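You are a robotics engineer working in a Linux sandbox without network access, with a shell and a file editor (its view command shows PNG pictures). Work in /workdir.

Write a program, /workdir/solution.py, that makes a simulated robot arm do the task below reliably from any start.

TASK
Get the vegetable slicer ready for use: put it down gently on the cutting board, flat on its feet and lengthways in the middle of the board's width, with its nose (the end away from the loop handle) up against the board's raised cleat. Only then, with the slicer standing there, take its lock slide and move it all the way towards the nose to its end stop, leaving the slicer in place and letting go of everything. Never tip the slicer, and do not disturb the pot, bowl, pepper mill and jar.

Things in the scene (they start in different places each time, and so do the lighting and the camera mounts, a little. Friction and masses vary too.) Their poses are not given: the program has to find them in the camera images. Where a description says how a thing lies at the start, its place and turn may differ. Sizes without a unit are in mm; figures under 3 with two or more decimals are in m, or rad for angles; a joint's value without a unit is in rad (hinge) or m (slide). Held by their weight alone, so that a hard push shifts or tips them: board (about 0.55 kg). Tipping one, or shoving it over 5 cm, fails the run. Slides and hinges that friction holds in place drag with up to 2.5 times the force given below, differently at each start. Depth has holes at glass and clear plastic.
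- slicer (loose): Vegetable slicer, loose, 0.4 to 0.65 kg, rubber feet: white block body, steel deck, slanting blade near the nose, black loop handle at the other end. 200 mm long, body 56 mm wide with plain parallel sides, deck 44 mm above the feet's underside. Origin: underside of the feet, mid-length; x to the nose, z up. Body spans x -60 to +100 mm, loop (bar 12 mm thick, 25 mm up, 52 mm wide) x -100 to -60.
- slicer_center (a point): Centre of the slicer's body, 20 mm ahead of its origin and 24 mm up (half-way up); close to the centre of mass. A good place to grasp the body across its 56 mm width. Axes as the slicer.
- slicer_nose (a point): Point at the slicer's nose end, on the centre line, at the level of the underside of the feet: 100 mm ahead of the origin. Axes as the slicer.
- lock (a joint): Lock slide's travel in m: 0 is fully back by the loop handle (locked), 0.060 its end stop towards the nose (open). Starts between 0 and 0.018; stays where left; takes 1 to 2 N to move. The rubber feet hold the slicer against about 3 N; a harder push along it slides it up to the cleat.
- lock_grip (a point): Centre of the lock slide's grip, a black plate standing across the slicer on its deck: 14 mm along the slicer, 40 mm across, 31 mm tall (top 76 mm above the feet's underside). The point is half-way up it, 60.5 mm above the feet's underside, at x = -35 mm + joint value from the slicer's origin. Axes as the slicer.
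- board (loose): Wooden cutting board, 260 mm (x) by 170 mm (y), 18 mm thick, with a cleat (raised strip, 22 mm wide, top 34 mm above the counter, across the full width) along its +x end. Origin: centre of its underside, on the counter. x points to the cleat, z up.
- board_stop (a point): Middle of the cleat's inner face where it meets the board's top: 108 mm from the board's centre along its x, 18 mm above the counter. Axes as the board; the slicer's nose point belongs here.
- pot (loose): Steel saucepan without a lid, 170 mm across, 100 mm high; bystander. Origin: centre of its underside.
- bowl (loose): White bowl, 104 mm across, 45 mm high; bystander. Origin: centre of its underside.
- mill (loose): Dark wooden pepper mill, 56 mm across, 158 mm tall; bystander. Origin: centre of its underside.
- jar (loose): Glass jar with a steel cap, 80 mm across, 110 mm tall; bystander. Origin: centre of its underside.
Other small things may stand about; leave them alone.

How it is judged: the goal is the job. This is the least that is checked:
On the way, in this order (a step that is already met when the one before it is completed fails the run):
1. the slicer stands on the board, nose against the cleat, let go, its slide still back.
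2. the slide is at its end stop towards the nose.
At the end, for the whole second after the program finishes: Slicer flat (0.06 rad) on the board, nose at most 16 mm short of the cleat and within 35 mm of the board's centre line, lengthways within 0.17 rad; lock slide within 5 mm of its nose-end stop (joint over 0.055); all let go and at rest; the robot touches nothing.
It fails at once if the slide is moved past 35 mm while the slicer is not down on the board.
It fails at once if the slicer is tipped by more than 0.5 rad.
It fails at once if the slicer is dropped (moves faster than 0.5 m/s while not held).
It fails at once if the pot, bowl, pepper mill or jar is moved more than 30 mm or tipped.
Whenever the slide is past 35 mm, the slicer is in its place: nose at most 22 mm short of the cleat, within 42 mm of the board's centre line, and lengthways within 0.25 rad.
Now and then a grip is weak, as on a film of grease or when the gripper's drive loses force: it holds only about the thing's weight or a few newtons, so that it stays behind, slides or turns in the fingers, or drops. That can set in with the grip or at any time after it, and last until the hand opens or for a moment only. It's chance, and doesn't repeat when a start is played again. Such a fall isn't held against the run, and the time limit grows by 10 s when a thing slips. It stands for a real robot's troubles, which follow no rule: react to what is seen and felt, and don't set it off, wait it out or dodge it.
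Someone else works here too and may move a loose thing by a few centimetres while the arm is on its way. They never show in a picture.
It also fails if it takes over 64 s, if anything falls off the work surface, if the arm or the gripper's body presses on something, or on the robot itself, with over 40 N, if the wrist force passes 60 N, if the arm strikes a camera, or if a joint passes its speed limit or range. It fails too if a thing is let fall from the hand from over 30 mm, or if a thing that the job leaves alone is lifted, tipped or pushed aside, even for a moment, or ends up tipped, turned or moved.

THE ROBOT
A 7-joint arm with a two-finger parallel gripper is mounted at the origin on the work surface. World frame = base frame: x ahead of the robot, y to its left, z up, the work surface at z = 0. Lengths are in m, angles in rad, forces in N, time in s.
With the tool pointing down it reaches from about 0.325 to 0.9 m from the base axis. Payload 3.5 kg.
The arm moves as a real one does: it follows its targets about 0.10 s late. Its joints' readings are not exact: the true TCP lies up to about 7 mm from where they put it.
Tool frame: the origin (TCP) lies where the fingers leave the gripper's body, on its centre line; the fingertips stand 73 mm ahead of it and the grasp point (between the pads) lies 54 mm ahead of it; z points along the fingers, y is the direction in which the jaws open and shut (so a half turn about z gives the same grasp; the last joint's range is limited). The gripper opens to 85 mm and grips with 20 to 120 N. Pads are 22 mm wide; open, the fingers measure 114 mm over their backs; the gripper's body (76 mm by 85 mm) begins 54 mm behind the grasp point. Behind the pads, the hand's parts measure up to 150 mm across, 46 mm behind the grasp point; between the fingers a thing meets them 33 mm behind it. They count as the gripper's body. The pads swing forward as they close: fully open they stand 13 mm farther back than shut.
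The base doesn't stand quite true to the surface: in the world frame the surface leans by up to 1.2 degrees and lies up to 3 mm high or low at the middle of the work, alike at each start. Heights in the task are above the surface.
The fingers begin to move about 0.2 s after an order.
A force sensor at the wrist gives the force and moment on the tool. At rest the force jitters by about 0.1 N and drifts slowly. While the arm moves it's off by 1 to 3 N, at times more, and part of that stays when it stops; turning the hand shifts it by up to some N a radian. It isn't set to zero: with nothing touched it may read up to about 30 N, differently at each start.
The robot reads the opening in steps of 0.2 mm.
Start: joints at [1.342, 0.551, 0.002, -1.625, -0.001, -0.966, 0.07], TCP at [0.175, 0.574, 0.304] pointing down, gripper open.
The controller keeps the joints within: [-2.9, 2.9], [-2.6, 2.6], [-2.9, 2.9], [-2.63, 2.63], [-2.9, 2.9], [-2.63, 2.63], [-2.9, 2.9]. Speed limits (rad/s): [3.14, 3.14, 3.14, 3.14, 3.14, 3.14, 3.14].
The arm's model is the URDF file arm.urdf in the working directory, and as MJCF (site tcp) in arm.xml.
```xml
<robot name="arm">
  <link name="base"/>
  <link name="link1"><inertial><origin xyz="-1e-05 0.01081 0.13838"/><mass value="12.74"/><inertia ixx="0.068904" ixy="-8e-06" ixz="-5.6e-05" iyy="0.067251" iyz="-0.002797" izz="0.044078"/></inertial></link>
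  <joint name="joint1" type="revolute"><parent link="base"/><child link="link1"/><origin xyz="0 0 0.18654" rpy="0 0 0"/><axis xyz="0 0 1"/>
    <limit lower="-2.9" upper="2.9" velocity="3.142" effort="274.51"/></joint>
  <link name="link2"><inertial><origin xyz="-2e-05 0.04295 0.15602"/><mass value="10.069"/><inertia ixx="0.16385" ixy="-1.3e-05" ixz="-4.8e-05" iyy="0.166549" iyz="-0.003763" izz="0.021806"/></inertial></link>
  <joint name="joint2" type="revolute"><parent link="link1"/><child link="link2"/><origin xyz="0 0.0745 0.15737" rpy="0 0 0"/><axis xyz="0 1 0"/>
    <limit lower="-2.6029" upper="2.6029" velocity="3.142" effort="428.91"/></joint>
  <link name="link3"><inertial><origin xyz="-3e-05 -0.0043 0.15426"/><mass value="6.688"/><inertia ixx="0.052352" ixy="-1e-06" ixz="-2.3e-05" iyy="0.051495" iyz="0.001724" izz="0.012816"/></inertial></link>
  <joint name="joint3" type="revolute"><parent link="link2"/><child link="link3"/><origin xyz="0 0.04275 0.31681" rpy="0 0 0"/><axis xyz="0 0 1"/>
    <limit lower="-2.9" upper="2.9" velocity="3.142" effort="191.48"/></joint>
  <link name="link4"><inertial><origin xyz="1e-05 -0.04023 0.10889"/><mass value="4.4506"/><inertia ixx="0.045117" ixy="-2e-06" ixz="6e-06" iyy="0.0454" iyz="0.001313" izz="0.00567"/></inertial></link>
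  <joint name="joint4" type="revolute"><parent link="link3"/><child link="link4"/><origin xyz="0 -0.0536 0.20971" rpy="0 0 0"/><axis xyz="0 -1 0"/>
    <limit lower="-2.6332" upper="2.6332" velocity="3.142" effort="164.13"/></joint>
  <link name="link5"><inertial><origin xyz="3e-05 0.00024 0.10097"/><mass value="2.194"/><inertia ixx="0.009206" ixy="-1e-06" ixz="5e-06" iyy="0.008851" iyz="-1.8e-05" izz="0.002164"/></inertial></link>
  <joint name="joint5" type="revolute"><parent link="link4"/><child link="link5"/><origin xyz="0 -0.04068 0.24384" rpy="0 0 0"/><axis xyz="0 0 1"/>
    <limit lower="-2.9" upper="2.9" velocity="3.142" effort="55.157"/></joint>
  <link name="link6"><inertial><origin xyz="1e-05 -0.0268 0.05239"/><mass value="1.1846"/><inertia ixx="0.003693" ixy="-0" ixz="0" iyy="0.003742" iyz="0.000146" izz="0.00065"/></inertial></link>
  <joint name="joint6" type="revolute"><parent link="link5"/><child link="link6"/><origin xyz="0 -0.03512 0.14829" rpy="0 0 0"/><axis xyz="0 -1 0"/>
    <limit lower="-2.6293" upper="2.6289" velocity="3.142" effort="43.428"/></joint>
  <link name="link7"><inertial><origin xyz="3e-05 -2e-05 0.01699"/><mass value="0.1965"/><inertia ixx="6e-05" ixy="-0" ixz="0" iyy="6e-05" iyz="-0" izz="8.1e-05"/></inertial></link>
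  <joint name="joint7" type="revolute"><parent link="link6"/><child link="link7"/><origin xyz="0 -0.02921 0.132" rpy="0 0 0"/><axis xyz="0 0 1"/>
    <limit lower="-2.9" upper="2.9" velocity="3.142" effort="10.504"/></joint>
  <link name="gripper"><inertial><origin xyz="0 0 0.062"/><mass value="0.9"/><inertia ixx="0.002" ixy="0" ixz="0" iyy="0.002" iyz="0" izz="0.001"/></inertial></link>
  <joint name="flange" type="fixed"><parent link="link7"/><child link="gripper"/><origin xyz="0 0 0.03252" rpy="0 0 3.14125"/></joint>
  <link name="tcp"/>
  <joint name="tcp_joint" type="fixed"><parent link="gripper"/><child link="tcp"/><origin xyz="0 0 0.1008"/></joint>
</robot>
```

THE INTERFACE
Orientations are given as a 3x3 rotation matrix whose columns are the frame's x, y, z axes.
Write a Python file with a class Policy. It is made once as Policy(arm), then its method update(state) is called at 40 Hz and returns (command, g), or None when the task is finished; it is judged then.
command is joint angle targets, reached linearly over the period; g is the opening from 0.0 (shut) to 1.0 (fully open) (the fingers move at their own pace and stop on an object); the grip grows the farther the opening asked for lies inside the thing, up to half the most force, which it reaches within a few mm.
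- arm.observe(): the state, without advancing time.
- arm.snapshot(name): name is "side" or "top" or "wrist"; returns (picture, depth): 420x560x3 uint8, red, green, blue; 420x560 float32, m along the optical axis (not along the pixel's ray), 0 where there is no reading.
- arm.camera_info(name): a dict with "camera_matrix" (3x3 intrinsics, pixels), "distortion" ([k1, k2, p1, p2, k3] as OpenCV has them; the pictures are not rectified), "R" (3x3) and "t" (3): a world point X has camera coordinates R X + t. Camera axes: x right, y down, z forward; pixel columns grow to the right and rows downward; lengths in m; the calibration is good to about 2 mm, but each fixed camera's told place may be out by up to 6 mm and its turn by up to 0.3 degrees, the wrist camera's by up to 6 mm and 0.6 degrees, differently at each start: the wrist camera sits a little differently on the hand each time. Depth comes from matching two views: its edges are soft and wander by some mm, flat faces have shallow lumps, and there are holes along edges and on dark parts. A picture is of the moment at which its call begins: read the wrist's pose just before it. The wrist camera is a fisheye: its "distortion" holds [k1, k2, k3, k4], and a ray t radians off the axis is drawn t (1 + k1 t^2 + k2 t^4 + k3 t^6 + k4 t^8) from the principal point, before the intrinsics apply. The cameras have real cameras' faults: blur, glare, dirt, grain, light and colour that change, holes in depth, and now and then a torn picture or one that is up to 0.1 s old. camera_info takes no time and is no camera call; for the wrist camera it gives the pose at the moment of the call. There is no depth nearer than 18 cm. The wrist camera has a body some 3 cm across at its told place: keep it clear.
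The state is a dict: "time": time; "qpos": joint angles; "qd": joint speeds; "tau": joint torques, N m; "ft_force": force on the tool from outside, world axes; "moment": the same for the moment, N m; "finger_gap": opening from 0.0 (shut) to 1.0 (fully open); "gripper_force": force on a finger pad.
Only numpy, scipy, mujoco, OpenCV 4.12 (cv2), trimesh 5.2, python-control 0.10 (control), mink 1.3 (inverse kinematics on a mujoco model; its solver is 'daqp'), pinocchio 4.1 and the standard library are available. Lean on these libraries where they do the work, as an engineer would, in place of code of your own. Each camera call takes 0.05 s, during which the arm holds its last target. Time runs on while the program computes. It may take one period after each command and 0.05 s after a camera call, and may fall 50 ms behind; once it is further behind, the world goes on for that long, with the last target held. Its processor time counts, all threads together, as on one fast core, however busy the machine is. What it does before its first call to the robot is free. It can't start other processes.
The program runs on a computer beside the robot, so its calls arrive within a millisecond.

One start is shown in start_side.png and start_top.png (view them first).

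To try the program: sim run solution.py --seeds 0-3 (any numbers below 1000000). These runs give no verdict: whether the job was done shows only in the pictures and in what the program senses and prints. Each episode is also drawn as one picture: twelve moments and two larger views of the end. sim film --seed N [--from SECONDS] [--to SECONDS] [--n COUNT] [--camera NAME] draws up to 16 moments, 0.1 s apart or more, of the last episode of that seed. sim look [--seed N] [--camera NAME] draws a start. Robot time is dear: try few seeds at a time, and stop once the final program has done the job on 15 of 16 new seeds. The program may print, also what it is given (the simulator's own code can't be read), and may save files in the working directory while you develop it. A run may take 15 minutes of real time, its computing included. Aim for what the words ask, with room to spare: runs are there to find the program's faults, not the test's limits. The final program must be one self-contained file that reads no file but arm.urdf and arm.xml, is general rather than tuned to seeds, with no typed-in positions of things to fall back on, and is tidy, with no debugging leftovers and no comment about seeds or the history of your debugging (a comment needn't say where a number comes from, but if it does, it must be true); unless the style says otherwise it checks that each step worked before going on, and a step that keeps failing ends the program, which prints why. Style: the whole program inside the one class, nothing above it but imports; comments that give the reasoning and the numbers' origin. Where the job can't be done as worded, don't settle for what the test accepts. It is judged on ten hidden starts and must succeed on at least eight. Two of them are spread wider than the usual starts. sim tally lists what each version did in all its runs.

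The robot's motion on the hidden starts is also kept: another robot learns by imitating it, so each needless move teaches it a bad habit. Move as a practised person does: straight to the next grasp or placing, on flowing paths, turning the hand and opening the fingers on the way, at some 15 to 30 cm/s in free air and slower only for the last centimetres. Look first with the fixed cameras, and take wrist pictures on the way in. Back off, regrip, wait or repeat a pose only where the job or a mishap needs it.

View /workdir/start_side.png

View /workdir/start_top.png

```bash
cd /workdir; ls -la; cat arm.xml; sim --help; sim run --help; sim look --help; nproc
```

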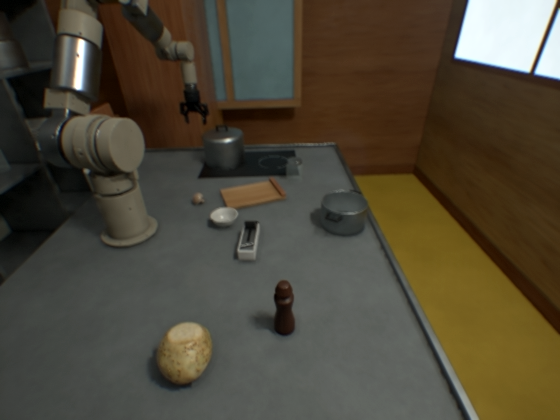

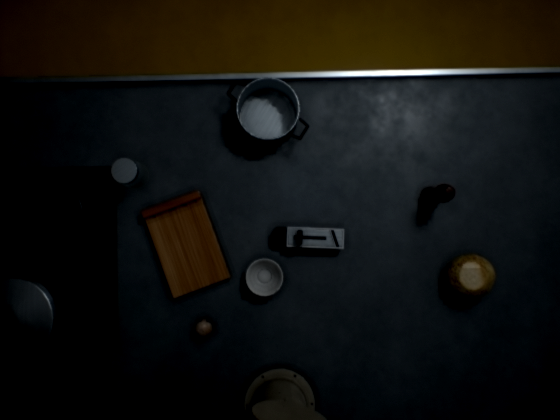

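```text
total 424
drwxr-xr-x  3 agent agent   4096 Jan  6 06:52 .
drwxr-xr-x 23 root  root    4096 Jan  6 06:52 ..
-rw-r--r--  1 agent agent   3490 Jan  1  1970 arm.urdf
-rw-r--r--  1 agent agent   2423 Jan  1  1970 arm.xml
drwxr-xr-x  2 agent agent   4096 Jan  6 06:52 pics
-rw-r--r--  1 agent agent 239051 Jan  1  1970 start_side.png
-rw-r--r--  1 agent agent 168733 Jan  1  1970 start_top.png
<mujoco model="arm">
  <compiler angle="radian" eulerseq="XYZ"/>
  <worldbody>
    <body name="link1" pos="0 0 0.18654" euler="0 0 0">
      <joint name="joint1" axis="0 0 1" range="-2.9 2.9" armature="5.45"/>
      <inertial pos="-1e-05 0.01081 0.13838" mass="12.74" fullinertia="0.068904 0.067251 0.044078 -8e-06 -5.6e-05 -0.002797"/>
      <body name="link2" pos="0 0.0745 0.15737" euler="0 0 0">
        <joint name="joint2" axis="0 1 0" range="-2.6029 2.6029" armature="14.2"/>
        <inertial pos="-2e-05 0.04295 0.15602" mass="10.069" fullinertia="0.16385 0.166549 0.021806 -1.3e-05 -4.8e-05 -0.003763"/>
        <body name="link3" pos="0 0.04275 0.31681" euler="0 0 0">
          <joint name="joint3" axis="0 0 1" range="-2.9 2.9" armature="2.94"/>
          <inertial pos="-3e-05 -0.0043 0.15426" mass="6.688" fullinertia="0.052352 0.051495 0.012816 -1e-06 -2.3e-05 0.001724"/>
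          <body name="link4" pos="0 -0.0536 0.20971" euler="0 0 0">
            <joint name="joint4" axis="0 -1 0" range="-2.6332 2.6332" armature="2.82"/>
            <inertial pos="1e-05 -0.04023 0.10889" mass="4.4506" fullinertia="0.045117 0.0454 0.00567 -2e-06 6e-06 0.001313"/>
            <body name="link5" pos="0 -0.04068 0.24384" euler="0 0 0">
              <joint name="joint5" axis="0 0 1" range="-2.9 2.9" armature="0.513"/>
              <inertial pos="3e-05 0.00024 0.10097" mass="2.194" fullinertia="0.009206 0.008851 0.002164 -1e-06 5e-06 -1.8e-05"/>
              <body name="link6" pos="0 -0.03512 0.14829" euler="0 0 0">
                <joint name="joint6" axis="0 -1 0" range="-2.6293 2.6289" armature="0.218"/>
                <inertial pos="1e-05 -0.0268 0.05239" mass="1.1846" fullinertia="0.003693 0.003742 0.00065 -0 0 0.000146"/>
                <body name="link7" pos="0 -0.02921 0.132" euler="0 0 0">
                  <joint name="joint7" axis="0 0 1" range="-2.9 2.9" armature="0.0408"/>
                  <inertial pos="3e-05 -2e-05 0.01699" mass="0.1965" fullinertia="6e-05 6e-05 8.1e-05 -0 0 -0"/>
                  <body name="gripper" pos="0 0 0.03252" euler="0 0 3.14125">
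                    <inertial pos="0 0 0.062" mass="0.9" diaginertia="0.002 0.002 0.001"/>
                    <site name="tcp" pos="0 0 0.1008"/>
                  </body>
                </body>
              </body>
            </body>
          </body>
        </body>
      </body>
    </body>
  </worldbody>
</mujoco>usage: sim [-h] {run,look,film,tally} ...

positional arguments:
  {run,look,film,tally}

options:
  -h, --help            show this help message and exit
usage: sim run [-h] [--seeds SEEDS] [--film] program

positional arguments:
  program

options:
  -h, --help     show this help message and exit
  --seeds SEEDS
  --film
usage: sim look [-h] [--seed SEED] [--camera CAMERA]

options:
  -h, --help       show this help message and exit
  --seed SEED
  --camera CAMERA
4
```

```bash
cd /workdir; mkdir -p data dev; cat > dev/grab.py <<'E'
import numpy as np, pickle, time, os
class Policy:
    def __init__(s, arm):
        s.arm=arm
    def update(s, st):
        d={'st':st}
        for n in ['top','side','wrist']:
            d[n]=(s.arm.camera_info(n),)+tuple(s.arm.snapshot(n))
        d['top2']=(s.arm.camera_info('top'),)+tuple(s.arm.snapshot('top'))
        k=len([f for f in os.listdir('/workdir/data') if f.startswith('g')])
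        pickle.dump(d,open(f'/workdir/data/g{time.time_ns()}_{os.getpid()}.pkl','wb'))
        print(st); 
        for n in ['top','side','wrist']: print(n,d[n][0])
        return None
E
time sim run dev/grab.py --seeds 0-0; ls data pics
```

```text
seed 0: ran (1.5 s)
  peaks (forces smoothed over 0.04 s; joint_speed as a share of its limit): {'wrist_N': 0.25, 'joint_speed': 0.0}
  printed:
    {'time': 0.0, 'qpos': array([ 1.34169108e+00,  5.60306496e-01,  3.25517210e-03, -1.62456200e+00,
            2.50612346e-05, -9.65499411e-01,  7.03291458e-02]), 'qd': array([-0.00591509, -0.00185185, -0.00453867,  0.00034659,  0.0010381 ,
            0.00593316,  0.00039558]), 'tau': array([ 4.75244914e-01, -6.70318824e+01, -5.61394761e+00,  1.88132925e+01,
           -1.18130442e+00, -9.61771477e-02,  6.73099804e-03]), 'ft_force': array([ 3.08599591,  5.929475  , -9.93175488]), 'moment': array([ 0.15132343, -0.18971768, -0.06782799]), 'gripper_force': 0.0, 'finger_gap': 0.9995081967213115}
    top {'camera_matrix': array([[470.39125,   0.     , 279.5    ],
           [  0.     , 470.39125, 209.5    ],
           [  0.     ,   0.     ,   1.     ]]), 'distortion': array([0., 0., 0., 0., 0.]), 'R': array([[ 0.01113456, -0.99992764, -0.00455333],
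           [-0.9973368 , -0.01077725, -0.07213286],
           [ 0.07207857,  0.00534437, -0.99738464]]), 't': array([-0.01174621,  0.55184025,  1.2885216 ])}
    side {'camera_matrix': array([[306.31416667,   0.        , 278.45      ],
           [  0.        , 306.31416667, 210.12416667],
           [  0.        ,   0.        ,   1.        ]]), 'distortion': array([0., 0., 0., 0., 0.]), 'R': array([[ 0.99972252, -0.02286821, -0.00564994],
           [-0.01725391, -0.54759818, -0.83656353],
           [ 0.01603681,  0.83642889, -0.5478408 ]]), 't': array([-0.54932405,  0.05880957,  1.18746947])}
    wrist {'camera_matrix': array([[366.8875,   0.    , 279.5   ],
           [  0.    , 366.625 , 209.5   ],
           [  0.    ,   0.    ,   1.    ]]), 'distortion': array([-0.012,  0.   ,  0.   ,  0.   ]), 'R': array([[ 9.56211783e-01, -2.92674430e-01, -8.39645980e-04],
           [-2.76236719e-01, -9.03447800e-01,  3.27834329e-01],
           [-9.67073017e-02, -3.13247107e-01, -9.44734856e-01]]), 't': array([0.01655908, 0.52356308, 0.56991684])}
1 run
data:
g1799218356828484187_947.pkl

pics:

real	0m8.484s
user	0m0.044s
sys	0m0.009s
```

```bash
cd /workdir; sed -i '/print/d' dev/grab.py; mv data/g*.pkl data/s0.pkl; for i in 1 2 3 4 5 6 7 8 9 10 11; do sim run dev/grab.py --seeds $i-$i >/dev/null; mv data/g*.pkl data/s$i.pkl; done; ls data pics
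cat > dev/mont.py <<'E'
import pickle,cv2,numpy as np
for n in ['top','side']:
    ims=[pickle.load(open(f'data/s{i}.pkl','rb'))[n][1] for i in range(12)]
    im=np.vstack([np.hstack(ims[i:i+3]) for i in range(0,12,3)])
    cv2.imwrite(f'dev/{n}.png',im[...,::-1])
E
python3 dev/mont.py
```

View /workdir/dev/top.png

View /workdir/dev/side.png

```text
data:
s0.pkl
s1.pkl
s10.pkl
s11.pkl
s2.pkl
s3.pkl
s4.pkl
s5.pkl
s6.pkl
s7.pkl
s8.pkl
s9.pkl

pics:
```

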